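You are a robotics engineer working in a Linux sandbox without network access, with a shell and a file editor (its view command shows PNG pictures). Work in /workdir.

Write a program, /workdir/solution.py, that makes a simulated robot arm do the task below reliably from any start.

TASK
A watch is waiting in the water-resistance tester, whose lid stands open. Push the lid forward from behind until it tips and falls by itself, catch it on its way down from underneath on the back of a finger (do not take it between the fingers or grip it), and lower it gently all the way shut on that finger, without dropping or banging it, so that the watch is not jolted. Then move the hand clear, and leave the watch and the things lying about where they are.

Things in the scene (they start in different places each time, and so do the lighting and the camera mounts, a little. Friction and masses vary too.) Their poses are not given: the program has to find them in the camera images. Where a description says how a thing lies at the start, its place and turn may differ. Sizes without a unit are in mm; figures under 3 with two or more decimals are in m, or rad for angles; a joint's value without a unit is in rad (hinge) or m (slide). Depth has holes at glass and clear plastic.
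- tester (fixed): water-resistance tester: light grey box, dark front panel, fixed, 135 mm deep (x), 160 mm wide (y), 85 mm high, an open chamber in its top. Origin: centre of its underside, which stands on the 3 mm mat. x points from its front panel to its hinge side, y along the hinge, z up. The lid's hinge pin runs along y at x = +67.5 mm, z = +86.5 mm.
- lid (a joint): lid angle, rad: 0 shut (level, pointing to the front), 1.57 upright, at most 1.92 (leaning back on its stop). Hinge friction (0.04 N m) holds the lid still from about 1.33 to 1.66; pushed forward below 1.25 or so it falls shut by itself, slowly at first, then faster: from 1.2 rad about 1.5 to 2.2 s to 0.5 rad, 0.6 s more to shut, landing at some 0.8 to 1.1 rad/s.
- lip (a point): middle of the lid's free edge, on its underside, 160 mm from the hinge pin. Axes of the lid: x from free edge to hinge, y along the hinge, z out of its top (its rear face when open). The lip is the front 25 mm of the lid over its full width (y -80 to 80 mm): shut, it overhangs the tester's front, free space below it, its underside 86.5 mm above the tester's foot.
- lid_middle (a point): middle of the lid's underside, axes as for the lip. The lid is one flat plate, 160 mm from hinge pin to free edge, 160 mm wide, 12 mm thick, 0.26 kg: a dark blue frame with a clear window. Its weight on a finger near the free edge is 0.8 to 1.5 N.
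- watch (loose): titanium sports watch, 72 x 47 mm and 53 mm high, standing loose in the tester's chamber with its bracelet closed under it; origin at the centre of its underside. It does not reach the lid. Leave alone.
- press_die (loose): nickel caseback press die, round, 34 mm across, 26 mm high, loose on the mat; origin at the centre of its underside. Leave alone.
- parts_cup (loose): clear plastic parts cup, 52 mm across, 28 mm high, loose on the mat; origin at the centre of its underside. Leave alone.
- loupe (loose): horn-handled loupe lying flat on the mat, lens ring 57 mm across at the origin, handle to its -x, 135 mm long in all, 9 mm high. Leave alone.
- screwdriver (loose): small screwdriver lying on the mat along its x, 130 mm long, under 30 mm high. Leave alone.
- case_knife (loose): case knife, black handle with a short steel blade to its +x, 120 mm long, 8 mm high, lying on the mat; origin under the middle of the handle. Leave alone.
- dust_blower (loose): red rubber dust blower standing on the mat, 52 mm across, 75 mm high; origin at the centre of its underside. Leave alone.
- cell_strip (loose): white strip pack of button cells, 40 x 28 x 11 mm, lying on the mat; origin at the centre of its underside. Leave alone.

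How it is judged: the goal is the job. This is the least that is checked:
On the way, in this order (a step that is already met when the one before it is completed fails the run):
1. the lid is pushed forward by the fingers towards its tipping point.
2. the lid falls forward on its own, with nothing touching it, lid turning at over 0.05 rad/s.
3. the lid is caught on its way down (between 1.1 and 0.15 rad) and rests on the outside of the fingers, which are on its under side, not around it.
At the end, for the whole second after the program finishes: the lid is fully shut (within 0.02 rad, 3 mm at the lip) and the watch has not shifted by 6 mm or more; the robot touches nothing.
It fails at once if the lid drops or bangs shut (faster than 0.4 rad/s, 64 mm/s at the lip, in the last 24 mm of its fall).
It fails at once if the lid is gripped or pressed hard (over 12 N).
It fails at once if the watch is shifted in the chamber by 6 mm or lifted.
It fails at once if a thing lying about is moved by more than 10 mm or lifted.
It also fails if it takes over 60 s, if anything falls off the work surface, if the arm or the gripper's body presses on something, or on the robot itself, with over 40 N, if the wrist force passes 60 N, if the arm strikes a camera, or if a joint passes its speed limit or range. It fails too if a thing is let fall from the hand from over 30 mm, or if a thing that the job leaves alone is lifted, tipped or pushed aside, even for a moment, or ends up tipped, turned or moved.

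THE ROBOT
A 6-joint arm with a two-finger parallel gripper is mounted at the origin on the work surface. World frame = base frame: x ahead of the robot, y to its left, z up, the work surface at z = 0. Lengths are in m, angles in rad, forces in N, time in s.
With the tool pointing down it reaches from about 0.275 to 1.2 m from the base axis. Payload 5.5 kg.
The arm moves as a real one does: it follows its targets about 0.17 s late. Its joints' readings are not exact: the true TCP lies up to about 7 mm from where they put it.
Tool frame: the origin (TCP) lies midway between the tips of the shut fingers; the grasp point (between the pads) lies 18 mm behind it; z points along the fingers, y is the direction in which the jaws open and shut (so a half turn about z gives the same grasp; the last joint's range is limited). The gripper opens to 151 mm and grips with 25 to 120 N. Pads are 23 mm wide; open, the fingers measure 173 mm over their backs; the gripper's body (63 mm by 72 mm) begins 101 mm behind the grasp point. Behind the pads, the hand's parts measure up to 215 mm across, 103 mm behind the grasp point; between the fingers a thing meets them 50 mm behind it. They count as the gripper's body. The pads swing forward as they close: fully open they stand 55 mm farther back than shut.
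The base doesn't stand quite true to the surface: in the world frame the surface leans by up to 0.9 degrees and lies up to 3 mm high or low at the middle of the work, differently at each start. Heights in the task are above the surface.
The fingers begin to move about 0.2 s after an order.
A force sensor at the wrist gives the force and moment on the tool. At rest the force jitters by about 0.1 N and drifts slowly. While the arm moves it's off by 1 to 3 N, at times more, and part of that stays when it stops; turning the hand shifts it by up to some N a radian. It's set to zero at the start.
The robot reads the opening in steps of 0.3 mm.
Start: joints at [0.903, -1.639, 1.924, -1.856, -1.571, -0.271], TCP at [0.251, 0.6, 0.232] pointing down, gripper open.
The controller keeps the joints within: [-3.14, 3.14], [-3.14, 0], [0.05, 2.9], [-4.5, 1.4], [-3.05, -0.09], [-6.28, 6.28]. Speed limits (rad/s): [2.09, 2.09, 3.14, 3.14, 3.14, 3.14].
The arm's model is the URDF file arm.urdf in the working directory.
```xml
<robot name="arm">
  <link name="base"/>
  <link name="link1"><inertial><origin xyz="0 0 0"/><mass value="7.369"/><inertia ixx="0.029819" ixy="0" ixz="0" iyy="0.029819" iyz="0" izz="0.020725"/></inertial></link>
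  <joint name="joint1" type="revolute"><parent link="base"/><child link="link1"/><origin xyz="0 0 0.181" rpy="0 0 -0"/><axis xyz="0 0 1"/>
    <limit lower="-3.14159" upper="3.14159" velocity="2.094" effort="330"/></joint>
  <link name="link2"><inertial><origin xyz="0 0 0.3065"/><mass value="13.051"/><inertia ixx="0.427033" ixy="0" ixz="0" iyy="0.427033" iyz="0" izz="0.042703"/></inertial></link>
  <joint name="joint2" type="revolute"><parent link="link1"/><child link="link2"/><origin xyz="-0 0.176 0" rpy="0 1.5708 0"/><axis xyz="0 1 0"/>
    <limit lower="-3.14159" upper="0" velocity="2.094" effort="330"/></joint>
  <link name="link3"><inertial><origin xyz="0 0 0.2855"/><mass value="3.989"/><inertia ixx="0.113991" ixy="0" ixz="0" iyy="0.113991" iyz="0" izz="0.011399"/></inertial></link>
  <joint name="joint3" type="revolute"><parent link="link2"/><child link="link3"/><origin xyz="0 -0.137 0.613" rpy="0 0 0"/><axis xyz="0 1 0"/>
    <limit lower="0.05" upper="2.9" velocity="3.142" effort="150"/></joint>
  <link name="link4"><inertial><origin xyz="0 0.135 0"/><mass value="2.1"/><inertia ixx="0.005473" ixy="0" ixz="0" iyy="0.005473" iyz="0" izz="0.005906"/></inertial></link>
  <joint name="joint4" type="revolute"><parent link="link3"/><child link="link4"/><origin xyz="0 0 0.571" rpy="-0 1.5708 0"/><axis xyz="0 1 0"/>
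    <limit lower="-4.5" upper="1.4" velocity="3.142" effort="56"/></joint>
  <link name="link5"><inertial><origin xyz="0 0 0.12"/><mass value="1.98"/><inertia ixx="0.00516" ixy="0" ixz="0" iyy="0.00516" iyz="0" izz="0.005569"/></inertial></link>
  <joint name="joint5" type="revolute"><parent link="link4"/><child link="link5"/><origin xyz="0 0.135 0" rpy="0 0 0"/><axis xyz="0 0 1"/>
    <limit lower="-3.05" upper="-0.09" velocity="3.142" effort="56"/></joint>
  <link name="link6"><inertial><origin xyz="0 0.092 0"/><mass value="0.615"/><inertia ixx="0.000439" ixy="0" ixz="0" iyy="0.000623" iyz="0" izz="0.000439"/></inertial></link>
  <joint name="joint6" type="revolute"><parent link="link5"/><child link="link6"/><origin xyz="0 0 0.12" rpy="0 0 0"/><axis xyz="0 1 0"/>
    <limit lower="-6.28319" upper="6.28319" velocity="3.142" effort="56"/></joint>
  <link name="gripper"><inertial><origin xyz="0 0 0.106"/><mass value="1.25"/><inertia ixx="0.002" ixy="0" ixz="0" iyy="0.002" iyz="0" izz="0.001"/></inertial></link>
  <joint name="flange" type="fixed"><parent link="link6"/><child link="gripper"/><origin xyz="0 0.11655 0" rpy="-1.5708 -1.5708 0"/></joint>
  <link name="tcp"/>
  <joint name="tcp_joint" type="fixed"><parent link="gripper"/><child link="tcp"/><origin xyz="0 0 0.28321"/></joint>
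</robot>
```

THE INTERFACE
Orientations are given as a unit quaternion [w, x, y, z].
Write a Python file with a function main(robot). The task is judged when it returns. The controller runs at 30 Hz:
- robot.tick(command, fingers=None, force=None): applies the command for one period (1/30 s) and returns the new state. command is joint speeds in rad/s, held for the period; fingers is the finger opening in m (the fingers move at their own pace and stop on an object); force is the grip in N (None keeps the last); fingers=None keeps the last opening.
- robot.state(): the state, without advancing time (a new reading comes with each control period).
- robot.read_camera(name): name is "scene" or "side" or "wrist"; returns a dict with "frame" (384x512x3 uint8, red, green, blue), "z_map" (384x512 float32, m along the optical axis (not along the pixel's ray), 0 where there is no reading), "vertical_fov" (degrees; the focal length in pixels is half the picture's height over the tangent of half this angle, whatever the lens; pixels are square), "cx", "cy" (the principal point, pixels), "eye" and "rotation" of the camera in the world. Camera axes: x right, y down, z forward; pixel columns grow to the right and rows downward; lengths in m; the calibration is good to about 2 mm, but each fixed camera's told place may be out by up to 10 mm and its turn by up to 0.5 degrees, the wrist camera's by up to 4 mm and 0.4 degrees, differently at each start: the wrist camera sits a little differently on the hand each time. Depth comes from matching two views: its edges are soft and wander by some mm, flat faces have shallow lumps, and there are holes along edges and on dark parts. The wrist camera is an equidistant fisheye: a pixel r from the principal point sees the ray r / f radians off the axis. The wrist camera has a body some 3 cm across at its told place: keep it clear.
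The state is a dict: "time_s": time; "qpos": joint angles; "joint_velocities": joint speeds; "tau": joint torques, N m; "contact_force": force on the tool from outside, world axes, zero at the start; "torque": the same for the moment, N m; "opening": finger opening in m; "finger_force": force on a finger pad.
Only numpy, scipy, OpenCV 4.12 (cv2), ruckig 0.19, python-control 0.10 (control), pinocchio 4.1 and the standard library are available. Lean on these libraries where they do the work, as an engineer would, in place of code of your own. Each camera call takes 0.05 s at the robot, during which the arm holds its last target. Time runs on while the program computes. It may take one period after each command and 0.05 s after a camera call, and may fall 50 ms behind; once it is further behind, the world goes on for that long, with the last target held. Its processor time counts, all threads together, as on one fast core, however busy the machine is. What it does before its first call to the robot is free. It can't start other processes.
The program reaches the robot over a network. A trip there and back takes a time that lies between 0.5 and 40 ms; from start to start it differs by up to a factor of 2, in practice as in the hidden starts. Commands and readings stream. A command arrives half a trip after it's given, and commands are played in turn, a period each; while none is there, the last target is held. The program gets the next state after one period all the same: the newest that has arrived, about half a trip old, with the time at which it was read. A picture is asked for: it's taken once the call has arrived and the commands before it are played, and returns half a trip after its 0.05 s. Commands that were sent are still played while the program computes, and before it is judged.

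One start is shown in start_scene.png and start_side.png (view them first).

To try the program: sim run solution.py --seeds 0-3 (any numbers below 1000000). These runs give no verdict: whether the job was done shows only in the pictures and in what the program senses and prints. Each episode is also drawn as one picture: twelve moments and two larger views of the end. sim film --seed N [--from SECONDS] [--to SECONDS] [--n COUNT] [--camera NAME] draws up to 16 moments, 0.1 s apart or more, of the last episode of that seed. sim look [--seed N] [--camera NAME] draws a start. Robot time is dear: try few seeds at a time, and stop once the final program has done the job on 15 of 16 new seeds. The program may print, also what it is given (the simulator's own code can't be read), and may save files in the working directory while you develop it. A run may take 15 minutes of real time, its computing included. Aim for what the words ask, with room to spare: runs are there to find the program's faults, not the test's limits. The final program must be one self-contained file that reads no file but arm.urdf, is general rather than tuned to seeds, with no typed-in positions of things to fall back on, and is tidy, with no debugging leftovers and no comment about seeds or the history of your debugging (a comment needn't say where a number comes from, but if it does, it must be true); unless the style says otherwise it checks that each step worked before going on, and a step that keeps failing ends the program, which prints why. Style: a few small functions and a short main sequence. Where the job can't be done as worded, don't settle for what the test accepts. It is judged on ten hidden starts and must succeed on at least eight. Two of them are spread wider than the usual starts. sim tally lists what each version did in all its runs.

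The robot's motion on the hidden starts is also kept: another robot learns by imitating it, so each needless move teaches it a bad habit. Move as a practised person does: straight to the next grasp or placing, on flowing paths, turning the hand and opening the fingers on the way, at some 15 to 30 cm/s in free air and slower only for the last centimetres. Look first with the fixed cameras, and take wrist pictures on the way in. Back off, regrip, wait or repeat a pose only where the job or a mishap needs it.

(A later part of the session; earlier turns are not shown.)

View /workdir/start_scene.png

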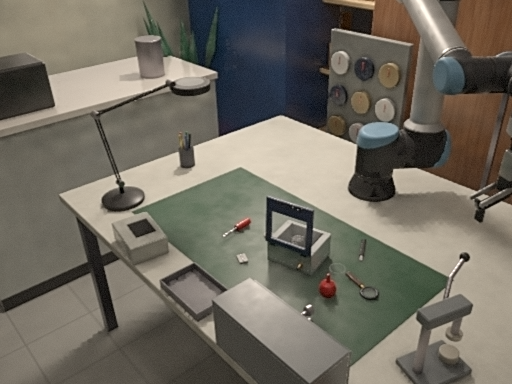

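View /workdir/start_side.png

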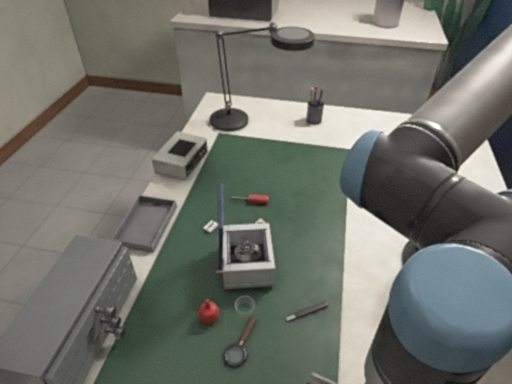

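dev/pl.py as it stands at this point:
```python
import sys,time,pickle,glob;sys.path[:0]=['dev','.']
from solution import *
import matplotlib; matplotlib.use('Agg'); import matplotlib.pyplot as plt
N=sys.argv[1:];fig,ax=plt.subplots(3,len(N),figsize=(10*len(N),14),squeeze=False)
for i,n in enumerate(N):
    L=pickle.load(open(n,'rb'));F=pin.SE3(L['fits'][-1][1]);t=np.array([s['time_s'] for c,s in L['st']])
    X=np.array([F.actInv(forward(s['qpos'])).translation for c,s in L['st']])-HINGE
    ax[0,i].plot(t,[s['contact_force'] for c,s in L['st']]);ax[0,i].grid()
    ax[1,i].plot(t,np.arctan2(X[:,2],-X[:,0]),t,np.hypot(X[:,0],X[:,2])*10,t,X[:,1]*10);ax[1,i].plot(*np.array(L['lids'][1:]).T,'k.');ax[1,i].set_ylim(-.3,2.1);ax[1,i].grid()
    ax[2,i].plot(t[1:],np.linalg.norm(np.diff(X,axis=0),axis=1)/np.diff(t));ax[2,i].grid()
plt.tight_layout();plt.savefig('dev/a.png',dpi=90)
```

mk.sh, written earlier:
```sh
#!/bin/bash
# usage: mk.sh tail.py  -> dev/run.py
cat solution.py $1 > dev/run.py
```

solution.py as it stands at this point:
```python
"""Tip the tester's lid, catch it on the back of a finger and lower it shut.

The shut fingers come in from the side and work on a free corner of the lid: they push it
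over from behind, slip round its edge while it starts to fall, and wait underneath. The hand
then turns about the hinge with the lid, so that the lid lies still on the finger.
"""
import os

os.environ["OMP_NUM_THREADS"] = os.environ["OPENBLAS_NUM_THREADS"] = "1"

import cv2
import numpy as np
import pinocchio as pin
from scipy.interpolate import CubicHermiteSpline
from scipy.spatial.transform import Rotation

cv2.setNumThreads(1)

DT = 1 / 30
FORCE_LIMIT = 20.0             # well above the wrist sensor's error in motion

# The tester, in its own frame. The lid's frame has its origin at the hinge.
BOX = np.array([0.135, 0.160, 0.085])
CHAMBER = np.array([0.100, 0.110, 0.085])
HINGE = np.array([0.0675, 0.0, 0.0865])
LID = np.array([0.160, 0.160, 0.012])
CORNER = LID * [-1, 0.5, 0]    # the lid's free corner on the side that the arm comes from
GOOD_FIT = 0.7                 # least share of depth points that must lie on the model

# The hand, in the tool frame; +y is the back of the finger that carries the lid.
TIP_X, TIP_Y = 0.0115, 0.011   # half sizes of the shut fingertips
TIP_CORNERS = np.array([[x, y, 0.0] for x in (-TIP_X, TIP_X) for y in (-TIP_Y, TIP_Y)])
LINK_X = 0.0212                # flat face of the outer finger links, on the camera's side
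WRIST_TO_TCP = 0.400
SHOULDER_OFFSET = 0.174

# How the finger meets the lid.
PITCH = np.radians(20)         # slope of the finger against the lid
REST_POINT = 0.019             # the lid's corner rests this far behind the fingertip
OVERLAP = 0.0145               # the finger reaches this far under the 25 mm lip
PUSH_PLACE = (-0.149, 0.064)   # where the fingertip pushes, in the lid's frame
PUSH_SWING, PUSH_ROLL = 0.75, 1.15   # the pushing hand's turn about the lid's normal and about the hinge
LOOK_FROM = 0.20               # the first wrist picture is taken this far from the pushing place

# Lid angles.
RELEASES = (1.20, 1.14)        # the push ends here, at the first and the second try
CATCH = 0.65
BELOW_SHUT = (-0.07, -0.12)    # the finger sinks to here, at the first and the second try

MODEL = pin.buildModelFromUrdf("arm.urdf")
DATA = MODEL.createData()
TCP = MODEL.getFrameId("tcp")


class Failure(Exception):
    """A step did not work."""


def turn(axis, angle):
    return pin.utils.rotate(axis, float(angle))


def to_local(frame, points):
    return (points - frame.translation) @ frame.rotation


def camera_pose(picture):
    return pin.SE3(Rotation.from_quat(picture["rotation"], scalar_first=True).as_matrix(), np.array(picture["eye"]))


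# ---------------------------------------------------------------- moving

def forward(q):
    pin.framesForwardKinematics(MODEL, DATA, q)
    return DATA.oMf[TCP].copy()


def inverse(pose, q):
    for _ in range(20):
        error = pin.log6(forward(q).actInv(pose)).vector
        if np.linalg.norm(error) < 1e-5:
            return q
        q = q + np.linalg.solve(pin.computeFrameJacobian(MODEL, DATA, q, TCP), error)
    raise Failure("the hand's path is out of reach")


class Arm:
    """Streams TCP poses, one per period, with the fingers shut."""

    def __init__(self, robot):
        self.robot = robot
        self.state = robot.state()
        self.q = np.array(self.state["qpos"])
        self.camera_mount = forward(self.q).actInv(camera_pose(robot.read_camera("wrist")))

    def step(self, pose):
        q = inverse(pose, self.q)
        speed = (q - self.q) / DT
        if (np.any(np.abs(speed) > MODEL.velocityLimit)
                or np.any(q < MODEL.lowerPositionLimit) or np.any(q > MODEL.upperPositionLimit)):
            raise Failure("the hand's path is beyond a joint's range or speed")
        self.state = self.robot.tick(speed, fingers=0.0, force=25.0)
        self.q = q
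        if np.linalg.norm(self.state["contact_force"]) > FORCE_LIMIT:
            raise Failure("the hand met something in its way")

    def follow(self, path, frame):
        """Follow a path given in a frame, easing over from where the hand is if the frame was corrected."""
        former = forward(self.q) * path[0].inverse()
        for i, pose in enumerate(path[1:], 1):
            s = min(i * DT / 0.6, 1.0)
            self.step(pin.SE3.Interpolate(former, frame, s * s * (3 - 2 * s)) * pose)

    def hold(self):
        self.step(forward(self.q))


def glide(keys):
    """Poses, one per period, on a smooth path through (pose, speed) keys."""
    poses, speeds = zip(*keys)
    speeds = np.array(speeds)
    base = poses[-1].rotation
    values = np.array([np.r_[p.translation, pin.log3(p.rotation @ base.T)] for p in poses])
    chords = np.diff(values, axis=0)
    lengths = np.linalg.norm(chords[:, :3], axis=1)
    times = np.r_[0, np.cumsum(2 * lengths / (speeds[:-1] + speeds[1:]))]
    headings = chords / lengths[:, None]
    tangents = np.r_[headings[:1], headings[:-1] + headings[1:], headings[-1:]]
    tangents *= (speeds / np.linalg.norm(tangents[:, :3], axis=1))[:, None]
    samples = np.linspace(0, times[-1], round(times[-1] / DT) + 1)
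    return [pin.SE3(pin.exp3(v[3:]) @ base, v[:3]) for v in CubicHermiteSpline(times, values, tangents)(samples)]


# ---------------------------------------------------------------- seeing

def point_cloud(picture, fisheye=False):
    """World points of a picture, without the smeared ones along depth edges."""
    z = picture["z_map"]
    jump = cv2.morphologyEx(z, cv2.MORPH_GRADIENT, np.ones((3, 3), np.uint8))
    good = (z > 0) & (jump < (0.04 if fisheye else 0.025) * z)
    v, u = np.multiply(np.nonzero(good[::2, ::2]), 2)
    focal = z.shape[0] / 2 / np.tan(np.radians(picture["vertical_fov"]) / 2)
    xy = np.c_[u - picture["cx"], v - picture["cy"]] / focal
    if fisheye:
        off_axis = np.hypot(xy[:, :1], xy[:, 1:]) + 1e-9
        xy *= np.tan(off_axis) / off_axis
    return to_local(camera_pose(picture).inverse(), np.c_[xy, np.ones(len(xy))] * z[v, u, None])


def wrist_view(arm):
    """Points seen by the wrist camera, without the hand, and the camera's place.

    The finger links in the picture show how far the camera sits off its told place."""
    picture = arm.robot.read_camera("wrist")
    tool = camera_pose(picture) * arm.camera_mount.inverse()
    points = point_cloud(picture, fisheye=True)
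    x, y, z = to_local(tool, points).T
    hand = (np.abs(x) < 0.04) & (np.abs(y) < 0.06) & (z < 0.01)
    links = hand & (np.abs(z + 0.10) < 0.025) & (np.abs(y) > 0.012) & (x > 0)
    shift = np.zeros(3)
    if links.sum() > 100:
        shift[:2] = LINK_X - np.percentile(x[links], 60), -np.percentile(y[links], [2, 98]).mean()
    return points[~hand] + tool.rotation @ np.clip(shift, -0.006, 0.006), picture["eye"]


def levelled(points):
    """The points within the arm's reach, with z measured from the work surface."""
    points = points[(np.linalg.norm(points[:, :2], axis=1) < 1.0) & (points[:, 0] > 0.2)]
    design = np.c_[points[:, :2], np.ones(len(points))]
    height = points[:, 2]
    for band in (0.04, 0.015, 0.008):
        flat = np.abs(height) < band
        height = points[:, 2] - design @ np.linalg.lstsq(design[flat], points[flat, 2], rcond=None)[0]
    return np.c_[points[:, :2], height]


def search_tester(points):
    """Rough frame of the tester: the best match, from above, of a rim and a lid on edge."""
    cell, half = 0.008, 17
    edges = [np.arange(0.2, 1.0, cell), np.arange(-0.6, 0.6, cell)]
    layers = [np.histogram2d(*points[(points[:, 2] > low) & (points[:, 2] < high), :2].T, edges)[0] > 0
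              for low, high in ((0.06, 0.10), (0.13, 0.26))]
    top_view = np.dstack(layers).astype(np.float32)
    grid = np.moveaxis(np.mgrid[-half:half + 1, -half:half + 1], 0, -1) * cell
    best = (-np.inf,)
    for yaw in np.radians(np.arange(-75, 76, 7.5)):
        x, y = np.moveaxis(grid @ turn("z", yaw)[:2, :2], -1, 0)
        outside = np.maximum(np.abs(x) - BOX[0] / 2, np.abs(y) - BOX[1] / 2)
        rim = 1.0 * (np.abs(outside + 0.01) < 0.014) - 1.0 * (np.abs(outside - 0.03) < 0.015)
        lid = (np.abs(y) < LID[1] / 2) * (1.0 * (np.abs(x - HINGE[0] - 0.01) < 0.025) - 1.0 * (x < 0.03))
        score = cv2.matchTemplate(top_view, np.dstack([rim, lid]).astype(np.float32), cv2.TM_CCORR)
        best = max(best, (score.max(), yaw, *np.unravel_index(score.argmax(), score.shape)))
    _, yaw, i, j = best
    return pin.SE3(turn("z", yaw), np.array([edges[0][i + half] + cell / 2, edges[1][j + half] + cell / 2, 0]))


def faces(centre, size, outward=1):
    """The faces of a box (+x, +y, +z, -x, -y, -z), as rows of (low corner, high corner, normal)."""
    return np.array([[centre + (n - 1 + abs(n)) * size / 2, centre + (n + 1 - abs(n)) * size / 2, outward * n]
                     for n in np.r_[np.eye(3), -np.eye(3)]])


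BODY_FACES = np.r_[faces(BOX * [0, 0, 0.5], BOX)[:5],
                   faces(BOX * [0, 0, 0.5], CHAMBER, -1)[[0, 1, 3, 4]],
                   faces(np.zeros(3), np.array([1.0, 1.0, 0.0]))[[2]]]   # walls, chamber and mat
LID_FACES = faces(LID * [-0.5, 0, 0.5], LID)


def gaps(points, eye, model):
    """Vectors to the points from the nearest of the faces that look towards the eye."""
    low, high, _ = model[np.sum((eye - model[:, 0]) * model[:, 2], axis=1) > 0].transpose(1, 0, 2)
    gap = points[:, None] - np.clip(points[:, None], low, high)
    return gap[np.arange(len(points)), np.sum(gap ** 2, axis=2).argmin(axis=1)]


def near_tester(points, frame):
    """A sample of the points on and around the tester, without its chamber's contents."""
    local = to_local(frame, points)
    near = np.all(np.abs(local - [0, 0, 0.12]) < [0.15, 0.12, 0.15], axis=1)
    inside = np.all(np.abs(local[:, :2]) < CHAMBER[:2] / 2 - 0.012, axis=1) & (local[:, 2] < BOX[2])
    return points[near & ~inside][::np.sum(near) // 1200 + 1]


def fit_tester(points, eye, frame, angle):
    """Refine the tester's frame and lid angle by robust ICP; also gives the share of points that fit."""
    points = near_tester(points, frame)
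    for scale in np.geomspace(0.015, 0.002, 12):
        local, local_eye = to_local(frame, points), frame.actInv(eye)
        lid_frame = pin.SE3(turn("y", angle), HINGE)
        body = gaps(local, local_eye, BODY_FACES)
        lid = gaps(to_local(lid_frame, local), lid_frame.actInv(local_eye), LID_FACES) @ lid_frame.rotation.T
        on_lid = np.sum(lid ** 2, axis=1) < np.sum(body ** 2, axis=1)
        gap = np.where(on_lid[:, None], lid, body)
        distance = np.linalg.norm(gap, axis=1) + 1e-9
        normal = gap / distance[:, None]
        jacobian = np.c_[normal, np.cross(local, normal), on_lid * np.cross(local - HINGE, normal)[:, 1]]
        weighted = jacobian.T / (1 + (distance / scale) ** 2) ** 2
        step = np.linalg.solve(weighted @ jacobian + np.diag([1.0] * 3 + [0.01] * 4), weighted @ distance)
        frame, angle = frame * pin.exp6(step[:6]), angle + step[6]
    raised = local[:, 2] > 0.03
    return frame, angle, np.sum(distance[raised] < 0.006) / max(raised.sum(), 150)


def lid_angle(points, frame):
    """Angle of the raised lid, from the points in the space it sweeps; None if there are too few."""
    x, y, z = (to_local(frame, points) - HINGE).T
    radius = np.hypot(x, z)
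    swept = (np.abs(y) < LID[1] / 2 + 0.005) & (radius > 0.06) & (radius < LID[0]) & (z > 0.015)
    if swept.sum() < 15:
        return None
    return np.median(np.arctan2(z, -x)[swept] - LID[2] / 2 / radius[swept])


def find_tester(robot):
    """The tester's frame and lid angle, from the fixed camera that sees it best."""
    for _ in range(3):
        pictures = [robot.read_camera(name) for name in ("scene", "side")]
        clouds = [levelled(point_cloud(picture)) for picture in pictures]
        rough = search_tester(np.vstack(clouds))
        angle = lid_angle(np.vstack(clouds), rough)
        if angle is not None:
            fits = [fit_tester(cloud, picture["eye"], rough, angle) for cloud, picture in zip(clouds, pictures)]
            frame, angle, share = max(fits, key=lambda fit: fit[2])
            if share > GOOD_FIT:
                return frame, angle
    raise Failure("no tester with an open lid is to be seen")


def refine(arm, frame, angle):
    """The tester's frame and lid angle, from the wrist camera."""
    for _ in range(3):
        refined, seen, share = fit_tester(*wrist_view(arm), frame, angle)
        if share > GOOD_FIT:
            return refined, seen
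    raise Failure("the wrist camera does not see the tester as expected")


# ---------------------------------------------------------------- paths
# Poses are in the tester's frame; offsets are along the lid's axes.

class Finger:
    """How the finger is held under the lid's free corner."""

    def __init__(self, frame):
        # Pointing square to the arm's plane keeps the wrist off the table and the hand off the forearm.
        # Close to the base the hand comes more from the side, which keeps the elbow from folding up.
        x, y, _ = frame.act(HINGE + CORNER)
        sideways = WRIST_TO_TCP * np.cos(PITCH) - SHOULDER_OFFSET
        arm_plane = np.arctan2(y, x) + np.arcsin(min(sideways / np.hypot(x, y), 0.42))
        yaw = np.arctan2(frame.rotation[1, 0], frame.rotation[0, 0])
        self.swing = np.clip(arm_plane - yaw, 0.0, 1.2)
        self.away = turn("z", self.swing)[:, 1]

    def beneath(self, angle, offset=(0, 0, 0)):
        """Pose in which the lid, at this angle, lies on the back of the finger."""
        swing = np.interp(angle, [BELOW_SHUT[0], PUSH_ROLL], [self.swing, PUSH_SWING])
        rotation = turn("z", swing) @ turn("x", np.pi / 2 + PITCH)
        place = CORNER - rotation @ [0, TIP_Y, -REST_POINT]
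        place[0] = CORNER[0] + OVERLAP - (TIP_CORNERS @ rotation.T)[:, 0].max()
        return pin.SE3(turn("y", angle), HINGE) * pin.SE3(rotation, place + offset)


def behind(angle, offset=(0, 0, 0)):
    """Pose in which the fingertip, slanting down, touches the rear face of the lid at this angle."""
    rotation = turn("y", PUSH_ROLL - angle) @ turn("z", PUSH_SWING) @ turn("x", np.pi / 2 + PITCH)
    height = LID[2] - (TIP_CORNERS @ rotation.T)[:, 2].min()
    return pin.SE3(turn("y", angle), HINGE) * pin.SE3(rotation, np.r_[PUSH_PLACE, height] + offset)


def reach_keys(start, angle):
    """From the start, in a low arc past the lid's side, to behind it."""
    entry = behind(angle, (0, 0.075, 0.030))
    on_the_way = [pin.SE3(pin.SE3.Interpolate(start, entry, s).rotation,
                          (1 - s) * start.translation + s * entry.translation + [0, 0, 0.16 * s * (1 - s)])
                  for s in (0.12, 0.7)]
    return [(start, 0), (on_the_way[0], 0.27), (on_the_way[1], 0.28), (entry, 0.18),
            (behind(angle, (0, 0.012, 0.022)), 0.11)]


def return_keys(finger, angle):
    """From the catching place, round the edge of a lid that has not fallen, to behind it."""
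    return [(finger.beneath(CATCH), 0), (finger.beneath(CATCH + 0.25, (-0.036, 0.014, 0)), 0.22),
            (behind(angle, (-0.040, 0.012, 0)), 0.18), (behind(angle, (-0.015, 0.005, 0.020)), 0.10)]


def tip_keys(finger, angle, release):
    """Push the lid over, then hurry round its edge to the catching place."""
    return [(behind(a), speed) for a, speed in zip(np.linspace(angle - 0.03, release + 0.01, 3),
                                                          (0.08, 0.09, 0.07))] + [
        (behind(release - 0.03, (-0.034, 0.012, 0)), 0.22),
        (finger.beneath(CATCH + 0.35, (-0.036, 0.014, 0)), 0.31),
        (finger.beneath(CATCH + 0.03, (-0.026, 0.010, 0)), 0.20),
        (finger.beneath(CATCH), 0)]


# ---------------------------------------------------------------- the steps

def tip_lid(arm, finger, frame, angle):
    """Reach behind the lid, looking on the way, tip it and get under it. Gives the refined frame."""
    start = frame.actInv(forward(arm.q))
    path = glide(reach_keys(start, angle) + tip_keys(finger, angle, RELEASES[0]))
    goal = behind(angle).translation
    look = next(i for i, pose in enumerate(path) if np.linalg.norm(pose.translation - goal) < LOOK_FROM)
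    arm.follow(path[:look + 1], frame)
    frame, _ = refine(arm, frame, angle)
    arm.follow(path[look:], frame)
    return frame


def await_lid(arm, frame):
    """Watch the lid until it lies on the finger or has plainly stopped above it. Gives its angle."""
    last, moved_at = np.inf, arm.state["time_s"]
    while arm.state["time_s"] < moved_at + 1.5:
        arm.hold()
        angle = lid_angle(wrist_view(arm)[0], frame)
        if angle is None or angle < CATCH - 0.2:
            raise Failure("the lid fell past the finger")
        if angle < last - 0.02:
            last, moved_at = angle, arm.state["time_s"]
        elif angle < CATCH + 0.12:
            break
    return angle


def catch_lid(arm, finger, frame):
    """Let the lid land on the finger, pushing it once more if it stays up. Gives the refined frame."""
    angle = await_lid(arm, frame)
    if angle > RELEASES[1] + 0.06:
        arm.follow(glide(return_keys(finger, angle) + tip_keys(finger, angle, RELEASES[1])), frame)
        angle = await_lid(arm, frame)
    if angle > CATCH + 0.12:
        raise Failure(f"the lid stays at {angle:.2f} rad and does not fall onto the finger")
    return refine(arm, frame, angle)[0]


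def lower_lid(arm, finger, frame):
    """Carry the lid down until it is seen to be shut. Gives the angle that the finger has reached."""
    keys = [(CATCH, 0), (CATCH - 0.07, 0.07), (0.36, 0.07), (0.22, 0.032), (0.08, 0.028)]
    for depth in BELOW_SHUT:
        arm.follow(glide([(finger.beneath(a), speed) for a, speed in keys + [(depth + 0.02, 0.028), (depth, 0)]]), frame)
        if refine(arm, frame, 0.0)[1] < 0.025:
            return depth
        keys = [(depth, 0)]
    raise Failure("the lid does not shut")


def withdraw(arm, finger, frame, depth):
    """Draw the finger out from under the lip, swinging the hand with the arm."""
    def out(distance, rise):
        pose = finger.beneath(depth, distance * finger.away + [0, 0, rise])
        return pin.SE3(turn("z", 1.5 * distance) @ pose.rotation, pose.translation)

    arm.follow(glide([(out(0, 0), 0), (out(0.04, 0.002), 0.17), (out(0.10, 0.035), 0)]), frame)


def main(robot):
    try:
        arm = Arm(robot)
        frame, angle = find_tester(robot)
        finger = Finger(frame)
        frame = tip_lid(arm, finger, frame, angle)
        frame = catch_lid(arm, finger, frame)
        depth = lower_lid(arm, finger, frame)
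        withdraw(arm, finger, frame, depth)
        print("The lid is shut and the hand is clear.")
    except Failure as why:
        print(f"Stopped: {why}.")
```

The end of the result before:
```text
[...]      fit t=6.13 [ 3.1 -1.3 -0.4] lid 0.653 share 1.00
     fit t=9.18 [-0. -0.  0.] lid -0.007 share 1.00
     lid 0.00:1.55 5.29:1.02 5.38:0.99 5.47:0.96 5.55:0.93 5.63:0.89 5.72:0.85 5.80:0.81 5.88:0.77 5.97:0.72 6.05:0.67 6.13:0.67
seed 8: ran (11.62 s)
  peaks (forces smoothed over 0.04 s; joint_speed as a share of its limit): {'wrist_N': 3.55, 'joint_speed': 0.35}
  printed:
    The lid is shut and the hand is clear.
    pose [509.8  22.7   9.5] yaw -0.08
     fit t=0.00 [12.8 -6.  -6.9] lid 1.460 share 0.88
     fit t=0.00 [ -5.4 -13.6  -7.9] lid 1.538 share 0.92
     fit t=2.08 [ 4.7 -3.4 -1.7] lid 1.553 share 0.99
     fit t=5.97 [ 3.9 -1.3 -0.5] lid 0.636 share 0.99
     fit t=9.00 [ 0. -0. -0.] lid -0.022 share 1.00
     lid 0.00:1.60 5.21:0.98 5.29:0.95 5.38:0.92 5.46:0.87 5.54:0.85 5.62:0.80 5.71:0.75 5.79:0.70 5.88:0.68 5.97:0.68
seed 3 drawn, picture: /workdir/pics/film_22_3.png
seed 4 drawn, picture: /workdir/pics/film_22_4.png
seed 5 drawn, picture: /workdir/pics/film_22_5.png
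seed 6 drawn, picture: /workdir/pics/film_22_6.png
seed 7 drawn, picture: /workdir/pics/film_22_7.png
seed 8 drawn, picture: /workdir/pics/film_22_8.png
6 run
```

```bash
cd /workdir; cat > dev/ov.py <<'E'
import sys,time,pickle,glob;sys.path[:0]=['dev','.']
from solution import *
import matplotlib; matplotlib.use('Agg'); import matplotlib.pyplot as plt
N=sorted(glob.glob('data/r_*'))[:6];fig,ax=plt.subplots(3,4,figsize=(22,18))
class A:pass
for i,n in enumerate(N):
    L=pickle.load(open(n,'rb'));W=[p for t,k,p in L['pics'] if k=='wrist'];c=W[-1]
    a=A();a.robot=a;a.read_camera=lambda n:c;a.camera_mount=forward(np.array([0.903,-1.6387,1.9242,-1.8563,-1.5708,-0.271])).actInv(camera_pose(W[0]))
    T=camera_pose(c)*a.camera_mount.inverse();raw=point_cloud(c,True);sh=wrist_view(a)[0][0]-raw[0]
    def pr(P):
        C=to_local(camera_pose(c),P-sh);r=np.hypot(C[:,0],C[:,1]);return (C[:,:2]/r[:,None]*np.arctan2(r,C[:,2])[:,None]*192/np.tan(np.radians(c['vertical_fov'])/2)+[c['cx'],c['cy']]).T
    X=ax.flat[2*i];X.imshow((c['frame']/255)**.7,interpolation='bicubic');X.axis([200,360,230,50])
    for k,col in((-2,'r'),(-1,'c')):
        F=pin.SE3(L['fits'][k][1]);X.plot(*pr(to_local(F.inverse(),np.array([[-67.5,80,0],[-67.5,80,85],[67.5,80,85],[67.5,80,0],[-92.5,80,86.5],[-92.5,80,98.5]])*1e-3)),col+'+',ms=12)
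        print(n,col,'tip corners',(to_local(F,to_local(T.inverse(),TIP_CORNERS))*1e3).round(1)[3])
    X.plot(*pr(to_local(T.inverse(),TIP_CORNERS[2:])),'y+',ms=12)
    ax.flat[2*i+1].imshow(W[1]['frame'])
plt.tight_layout();plt.savefig('dev/a.png',dpi=90)
E
python dev/ov.py
```

View /workdir/dev/a.png

```text
data/r_478_141.pkl r tip corners [-77.3  81.4  71.7]
data/r_478_141.pkl c tip corners [-75.3  80.7  69.5]
data/r_509_22.pkl r tip corners [-77.4  74.1  71.7]
data/r_509_22.pkl c tip corners [-73.5  72.6  71.2]
data/r_544_123.pkl r tip corners [-77.3  72.   71.7]
data/r_544_123.pkl c tip corners [-73.7  70.9  72.2]
data/r_550_-14.pkl r tip corners [-77.3  76.9  71.6]
data/r_550_-14.pkl c tip corners [-73.5  76.6  70.6]
data/r_562_36.pkl r tip corners [-77.4  68.6  71.8]
data/r_562_36.pkl c tip corners [-74.3  67.2  71.4]
data/r_574_133.pkl r tip corners [-77.3  72.2  71.7]
data/r_574_133.pkl c tip corners [-74.   71.6  72.4]
```

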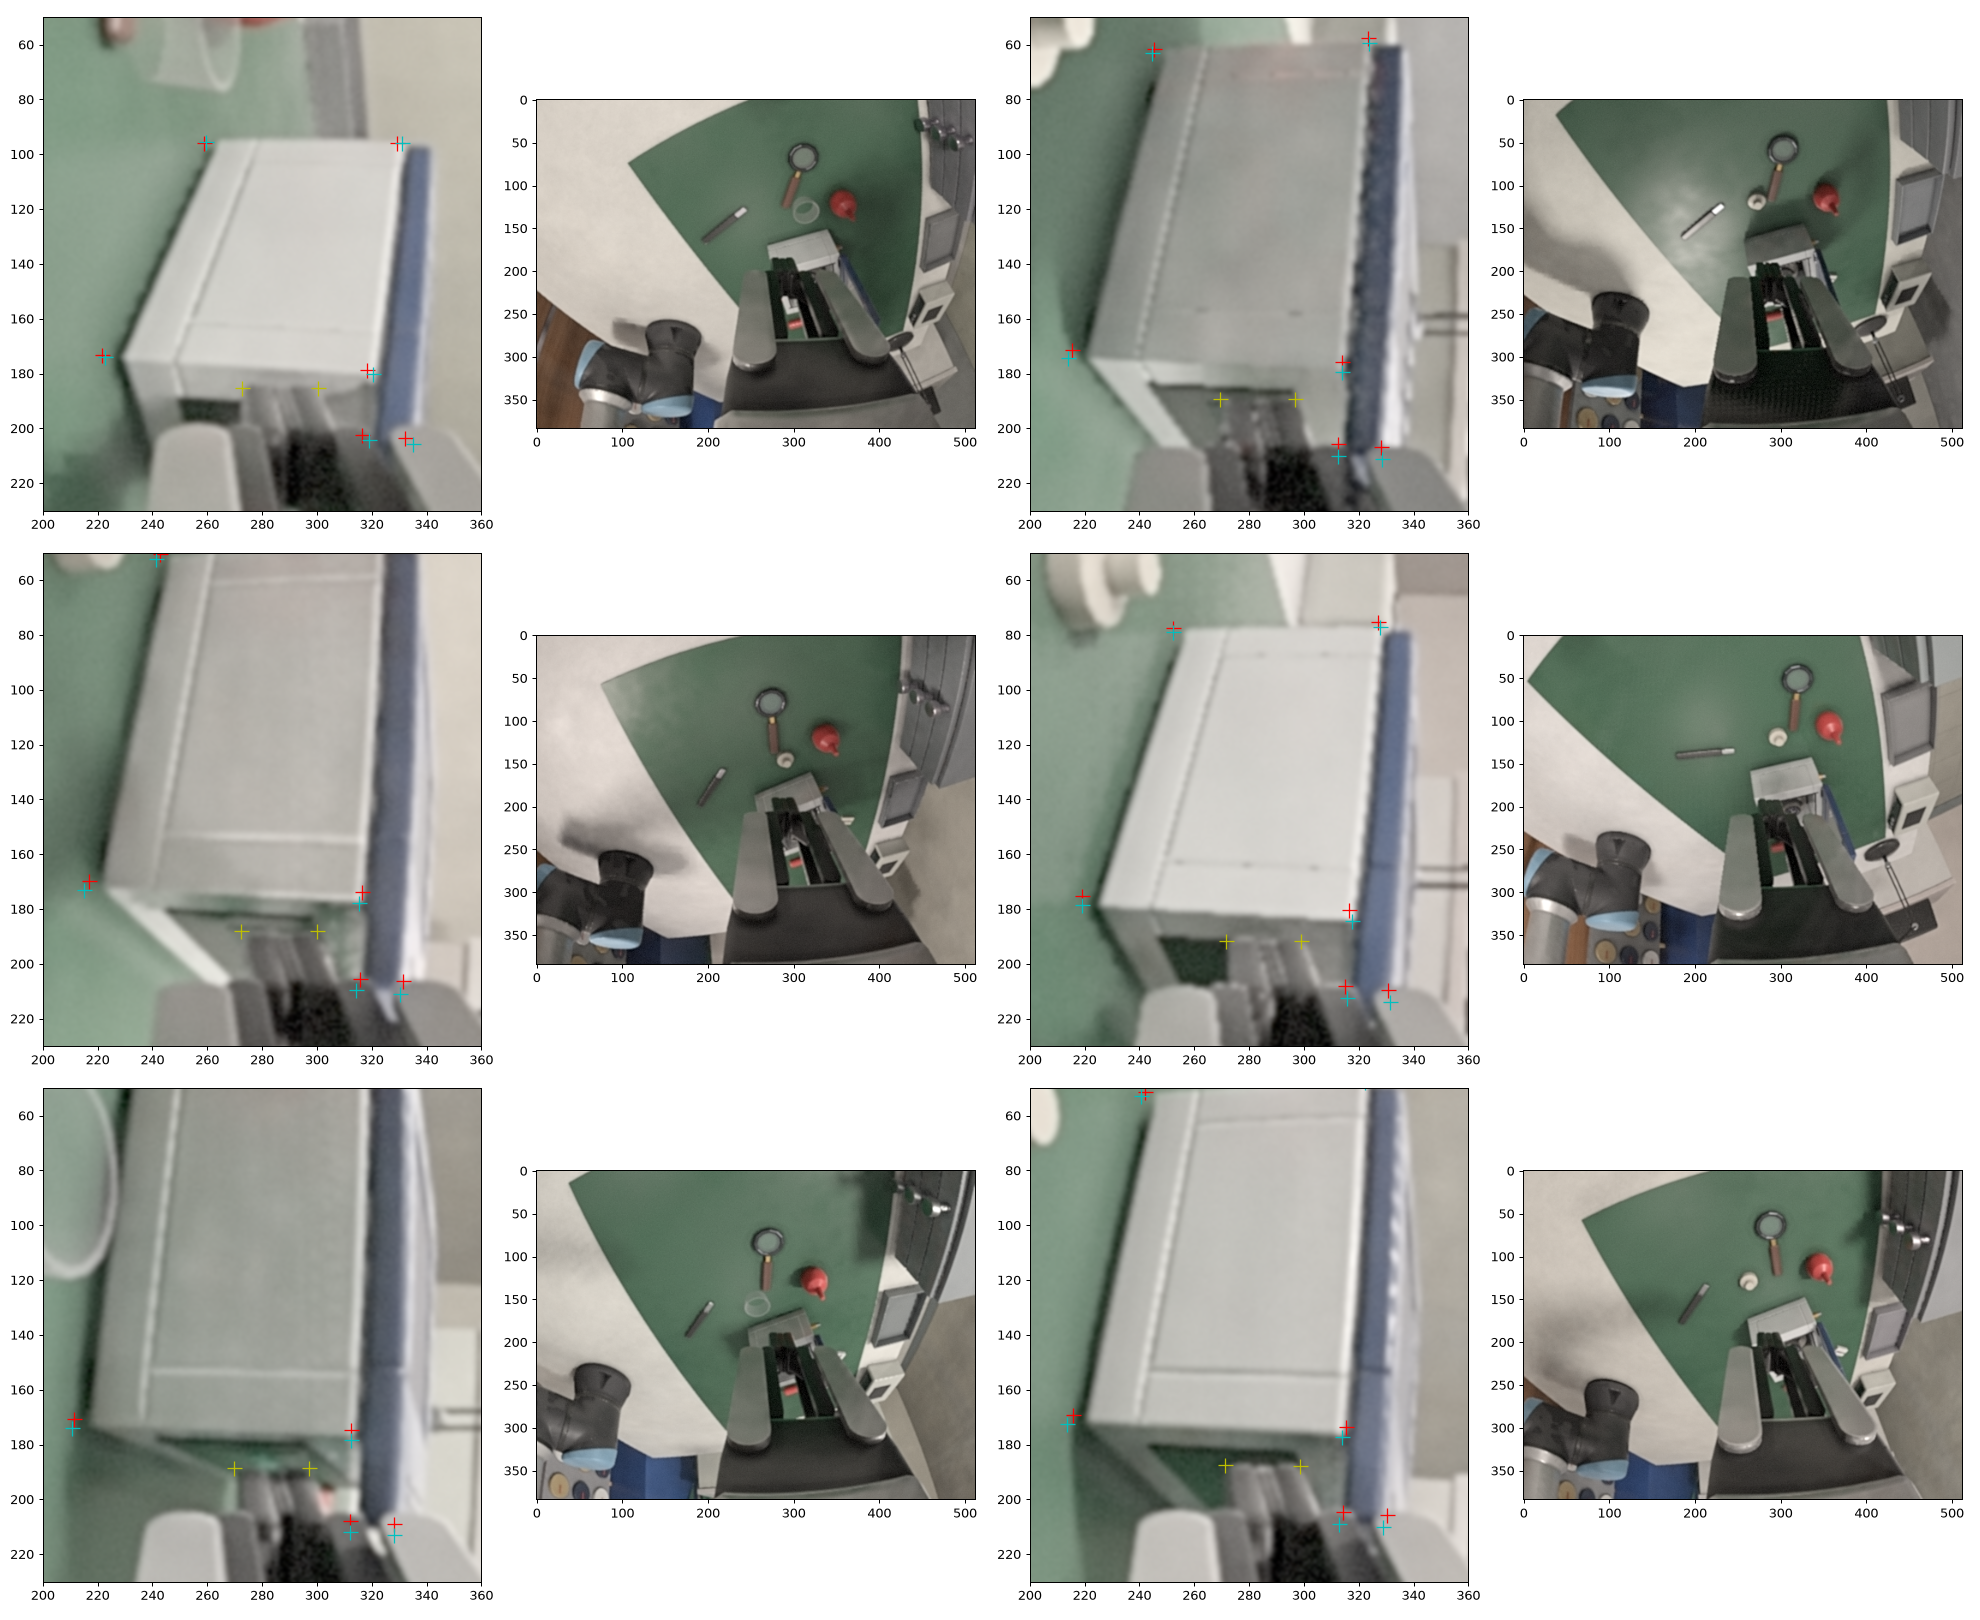

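```bash
cd /workdir; python - <<'E'
s=open('solution.py').read()
a=s.index("def lower_lid");b=s.index("def withdraw")
s=s[:a]+'''def lower_lid(arm, finger, frame):
    """Carry the lid down until it is shut, looking on the way. Gives the frame and the finger's last angle."""
    depth = BELOW_SHUT[0]
    keys = [(CATCH, 0), (CATCH - 0.07, 0.07), (0.36, 0.07), (SLOW_FROM, 0.032), (0.08, 0.028),
            (depth + 0.02, 0.028), (depth, 0)]
    path = glide([(finger.beneath(angle), speed) for angle, speed in keys])
    look = first_within(path, finger.beneath(SLOW_FROM), 0.003)
    arm.follow(path[:look + 1], frame)
    frame, angle = refine(arm, frame, SLOW_FROM + 0.05)
    if not SLOW_FROM - 0.08 < angle < SLOW_FROM + 0.2:
        raise Failure(f"the lid is at {angle:.2f} rad and no longer rides on the finger")
    arm.follow(path[look:], frame)
    if not is_shut(arm, frame):
        depth = BELOW_SHUT[1]
        keys = zip(np.linspace(*BELOW_SHUT, 3), (0, 0.028, 0))
        arm.follow(glide([(finger.beneath(angle), speed) for angle, speed in keys]), frame)
        if not is_shut(arm, frame):
            raise Failure("the lid does not shut")
    return frame, depth


'''+s[b:]
s=s.replace('''# ---------------------------------------------------------------- paths''','''def is_shut(arm, frame):
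    return refine(arm, frame, 0.0)[1] < 0.015


# ---------------------------------------------------------------- paths''')
s=s.replace('''# ---------------------------------------------------------------- seeing''','''def first_within(path, place, distance):
    """Index at which the path first comes within a distance of a pose."""
    return next(i for i, pose in enumerate(path) if np.linalg.norm(pose.translation - place.translation) < distance)


# ---------------------------------------------------------------- seeing''')
s=s.replace("""    goal = behind(angle).translation
    look = next(i for i, pose in enumerate(path) if np.linalg.norm(pose.translation - goal) < LOOK_FROM)
""","""    look = first_within(path, behind(angle), LOOK_FROM)
""")
s=s.replace("LOOK_FROM = 0.20","LOOK_FROM = 0.10").replace("(1.20, 1.14)","(1.18, 1.13)").replace("OVERLAP = 0.0145 ","OVERLAP = 0.014  ")
s=s.replace("CATCH = 0.65\n","CATCH = 0.65                   # the lid lands on the finger here\nSLOW_FROM = 0.22               # from here down the lid turns at under 0.2 rad/s\n")
s=s.replace("        depth = lower_lid(","        frame, depth = lower_lid(")
s=s.replace('''    return [(behind(a), speed) for a, speed in zip(np.linspace(angle - 0.03, release + 0.01, 3),
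                                                          (0.08, 0.09, 0.07))] + [
        (behind(release - 0.03, (-0.034, 0.012, 0)), 0.22),
        (finger.beneath(CATCH + 0.35, (-0.036, 0.014, 0)), 0.31),
        (finger.beneath(CATCH + 0.03, (-0.026, 0.010, 0)), 0.20),
        (finger.beneath(CATCH), 0)]''','''    first, middle, last = np.linspace(angle - 0.03, release + 0.01, 3)
    return [(behind(first), 0.08), (behind(middle), 0.09), (behind(last), 0.07),
            (behind(release - 0.03, (-0.034, 0.012, 0)), 0.22),
            (finger.beneath(CATCH + 0.30, (-0.036, 0.014, 0)), 0.30),
            (finger.beneath(CATCH + 0.02, (-0.026, 0.010, 0)), 0.19),
            (finger.beneath(CATCH), 0)]''')
s=s.replace("under 0.2 rad/s","0.2 rad/s at most")
open('solution.py','w').write(s)
E
python dev/sweep.py | cut -c1-60 | awk '{print $1,$2,$3,$7}' | tr '\n' ';'; rm data/r_*; dev/mk.sh dev/log.py; sim run dev/run.py --seeds 9-12; python dev/pl.py $(ls data/r_* | head -2)
```

View /workdir/dev/a.png

```text
0.44 -0.21 -0.5 0.37;0.44 -0.21 0 0.49;FAIL the hand's of;0.44 -0.21 0.5 2.55;0.44 0 -0.5 0.41;0.44 0 0 0.39;0.44 0 0.5 0.61;0.44 0.21 -0.5 0.39;0.44 0.21 0 0.44;0.44 0.21 0.5 0.37;0.55 -0.21 -0.5 0.45;0.55 -0.21 0 0.52;0.55 -0.21 0.5 0.89;0.55 0 -0.5 0.47;0.55 0 0 0.42;0.55 0 0.5 0.56;0.55 0.21 -0.5 0.40;0.55 0.21 0 0.46;0.55 0.21 0.5 0.46;0.66 -0.21 -0.5 0.47;0.66 -0.21 0 0.53;0.66 -0.21 0.5 0.87;0.66 0 -0.5 0.49;0.66 0 0 0.46;0.66 0 0.5 0.68;0.66 0.21 -0.5 0.48;at 7.133333333333334 2 [0.44;0.66 0.21 0 0.48;0.66 0.21 0.5 0.49;seed 9: ran (12.37 s, 0.12 s of it while the program computed)
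  peaks (forces smoothed over 0.04 s; joint_speed as a share of its limit): {'wrist_N': 3.44, 'joint_speed': 0.35}
  printed:
    The lid is shut and the hand is clear.
    pose [505.1  25.3   9.4] yaw 0.03
     fit t=0.00 [ -7.8  -1.9 -10.3] lid 1.668 share 0.86
     fit t=0.00 [ 1.   6.8 -7.8] lid 1.671 share 0.96
     fit t=2.67 [ 5.9 -0.6 -2.2] lid 1.627 share 0.99
     fit t=6.66 [ 4.1 -0.4  0.2] lid 0.630 share 1.00
     fit t=7.93 [ 1.7 -0.   0. ] lid 0.268 share 1.00
     fit t=9.75 [ 0. -0. -0.] lid -0.026 share 1.00
     lid 0.00:1.60 5.57:1.03 5.65:1.01 5.73:0.99 5.82:0.97 5.90:0.95 5.98:0.93 6.07:0.90 6.15:0.86 6.24:0.83 6.33:0.80 6.41:0.76 6.49:0.72 6.58:0.68 6.66:0.67
seed 10: ran (11.92 s, 0.17 s of it while the program computed)
  peaks (forces smoothed over 0.04 s; joint_speed as a share of its limit): {'wrist_N': 3.23, 'joint_speed': 0.39}
  printed:
    The lid is shut and the hand is clear.
    pose [545.4 -72.2   9.6] yaw 0.09
     fit t=0.00 [ -4.2   8.7 -11.4] lid 1.531 share 0.88
     fit t=0.00 [-4.7 12.3 -9. ] lid 1.555 share 0.95
     fit t=3.02 [ 0.3 -0.8 -1.7] lid 1.500 share 0.99
     fit t=6.18 [ 0.1 -0.8 -0.2] lid 0.628 share 1.00
     fit t=7.48 [-1.1 -0.2 -0.2] lid 0.260 share 1.00
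     fit t=9.31 [-0. -0. -0.] lid -0.011 share 1.00
     lid 0.00:1.49 5.67:0.90 5.77:0.87 5.85:0.82 5.93:0.77 6.02:0.73 6.10:0.67 6.18:0.67
seed 11: ran (12.0 s, 0.12 s of it while the program computed)
  peaks (forces smoothed over 0.04 s; joint_speed as a share of its limit): {'wrist_N': 3.51, 'joint_speed': 0.31}
  printed:
    The lid is shut and the hand is clear.
    pose [432.9 -71.9   6.1] yaw -0.28
     fit t=0.00 [ 1.3 -7.9 -3.1] lid 1.531 share 0.89
     fit t=0.00 [ 9.1  4.  -3.5] lid 1.508 share 0.95
     fit t=3.00 [ 6.2 -3.8 -2.8] lid 1.498 share 0.99
     fit t=6.29 [ 3.4 -2.1 -0.4] lid 0.629 share 1.00
     fit t=7.57 [ 1.1 -0.9 -0.2] lid 0.268 share 1.00
     fit t=9.38 [ 0. -0.  0.] lid -0.013 share 1.00
     lid 0.00:1.47 5.62:0.94 5.71:0.92 5.79:0.87 5.88:0.84 5.96:0.81 6.04:0.76 6.12:0.72 6.21:0.67 6.29:0.68
seed 12: ran (12.22 s, 0.06 s of it while the program computed)
  peaks (forces smoothed over 0.04 s; joint_speed as a share of its limit): {'wrist_N': 3.67, 'joint_speed': 0.4}
  printed:
    The lid is shut and the hand is clear.
    pose [527.2  95.5   9.9] yaw -0.20
     fit t=0.00 [14.1  6.9 -6.7] lid 1.468 share 0.85
     fit t=0.00 [ 4.8  4.4 -8.9] lid 1.543 share 0.99
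     fit t=2.58 [7.1 0.3 0.6] lid 1.534 share 0.96
     fit t=6.53 [ 4.4 -0.   1.9] lid 0.635 share 1.00
     fit t=7.79 [1.9 0.3 1.3] lid 0.271 share 1.00
     fit t=9.61 [-0.  0. -0.] lid -0.017 share 1.00
     lid 0.00:1.48 5.26:1.04 5.34:1.02 5.43:1.00 5.52:0.98 5.60:0.96 5.68:0.94 5.77:0.93 5.85:0.90 5.93:0.86 6.02:0.83 6.10:0.81 6.18:0.78 6.27:0.74 6.35:0.71 6.44:0.67 6.53:0.66
seed 9 drawn, picture: /workdir/pics/film_26_9.png
seed 10 drawn, picture: /workdir/pics/film_26_10.png
seed 11 drawn, picture: /workdir/pics/film_26_11.png
seed 12 drawn, picture: /workdir/pics/film_26_12.png
4 run
```

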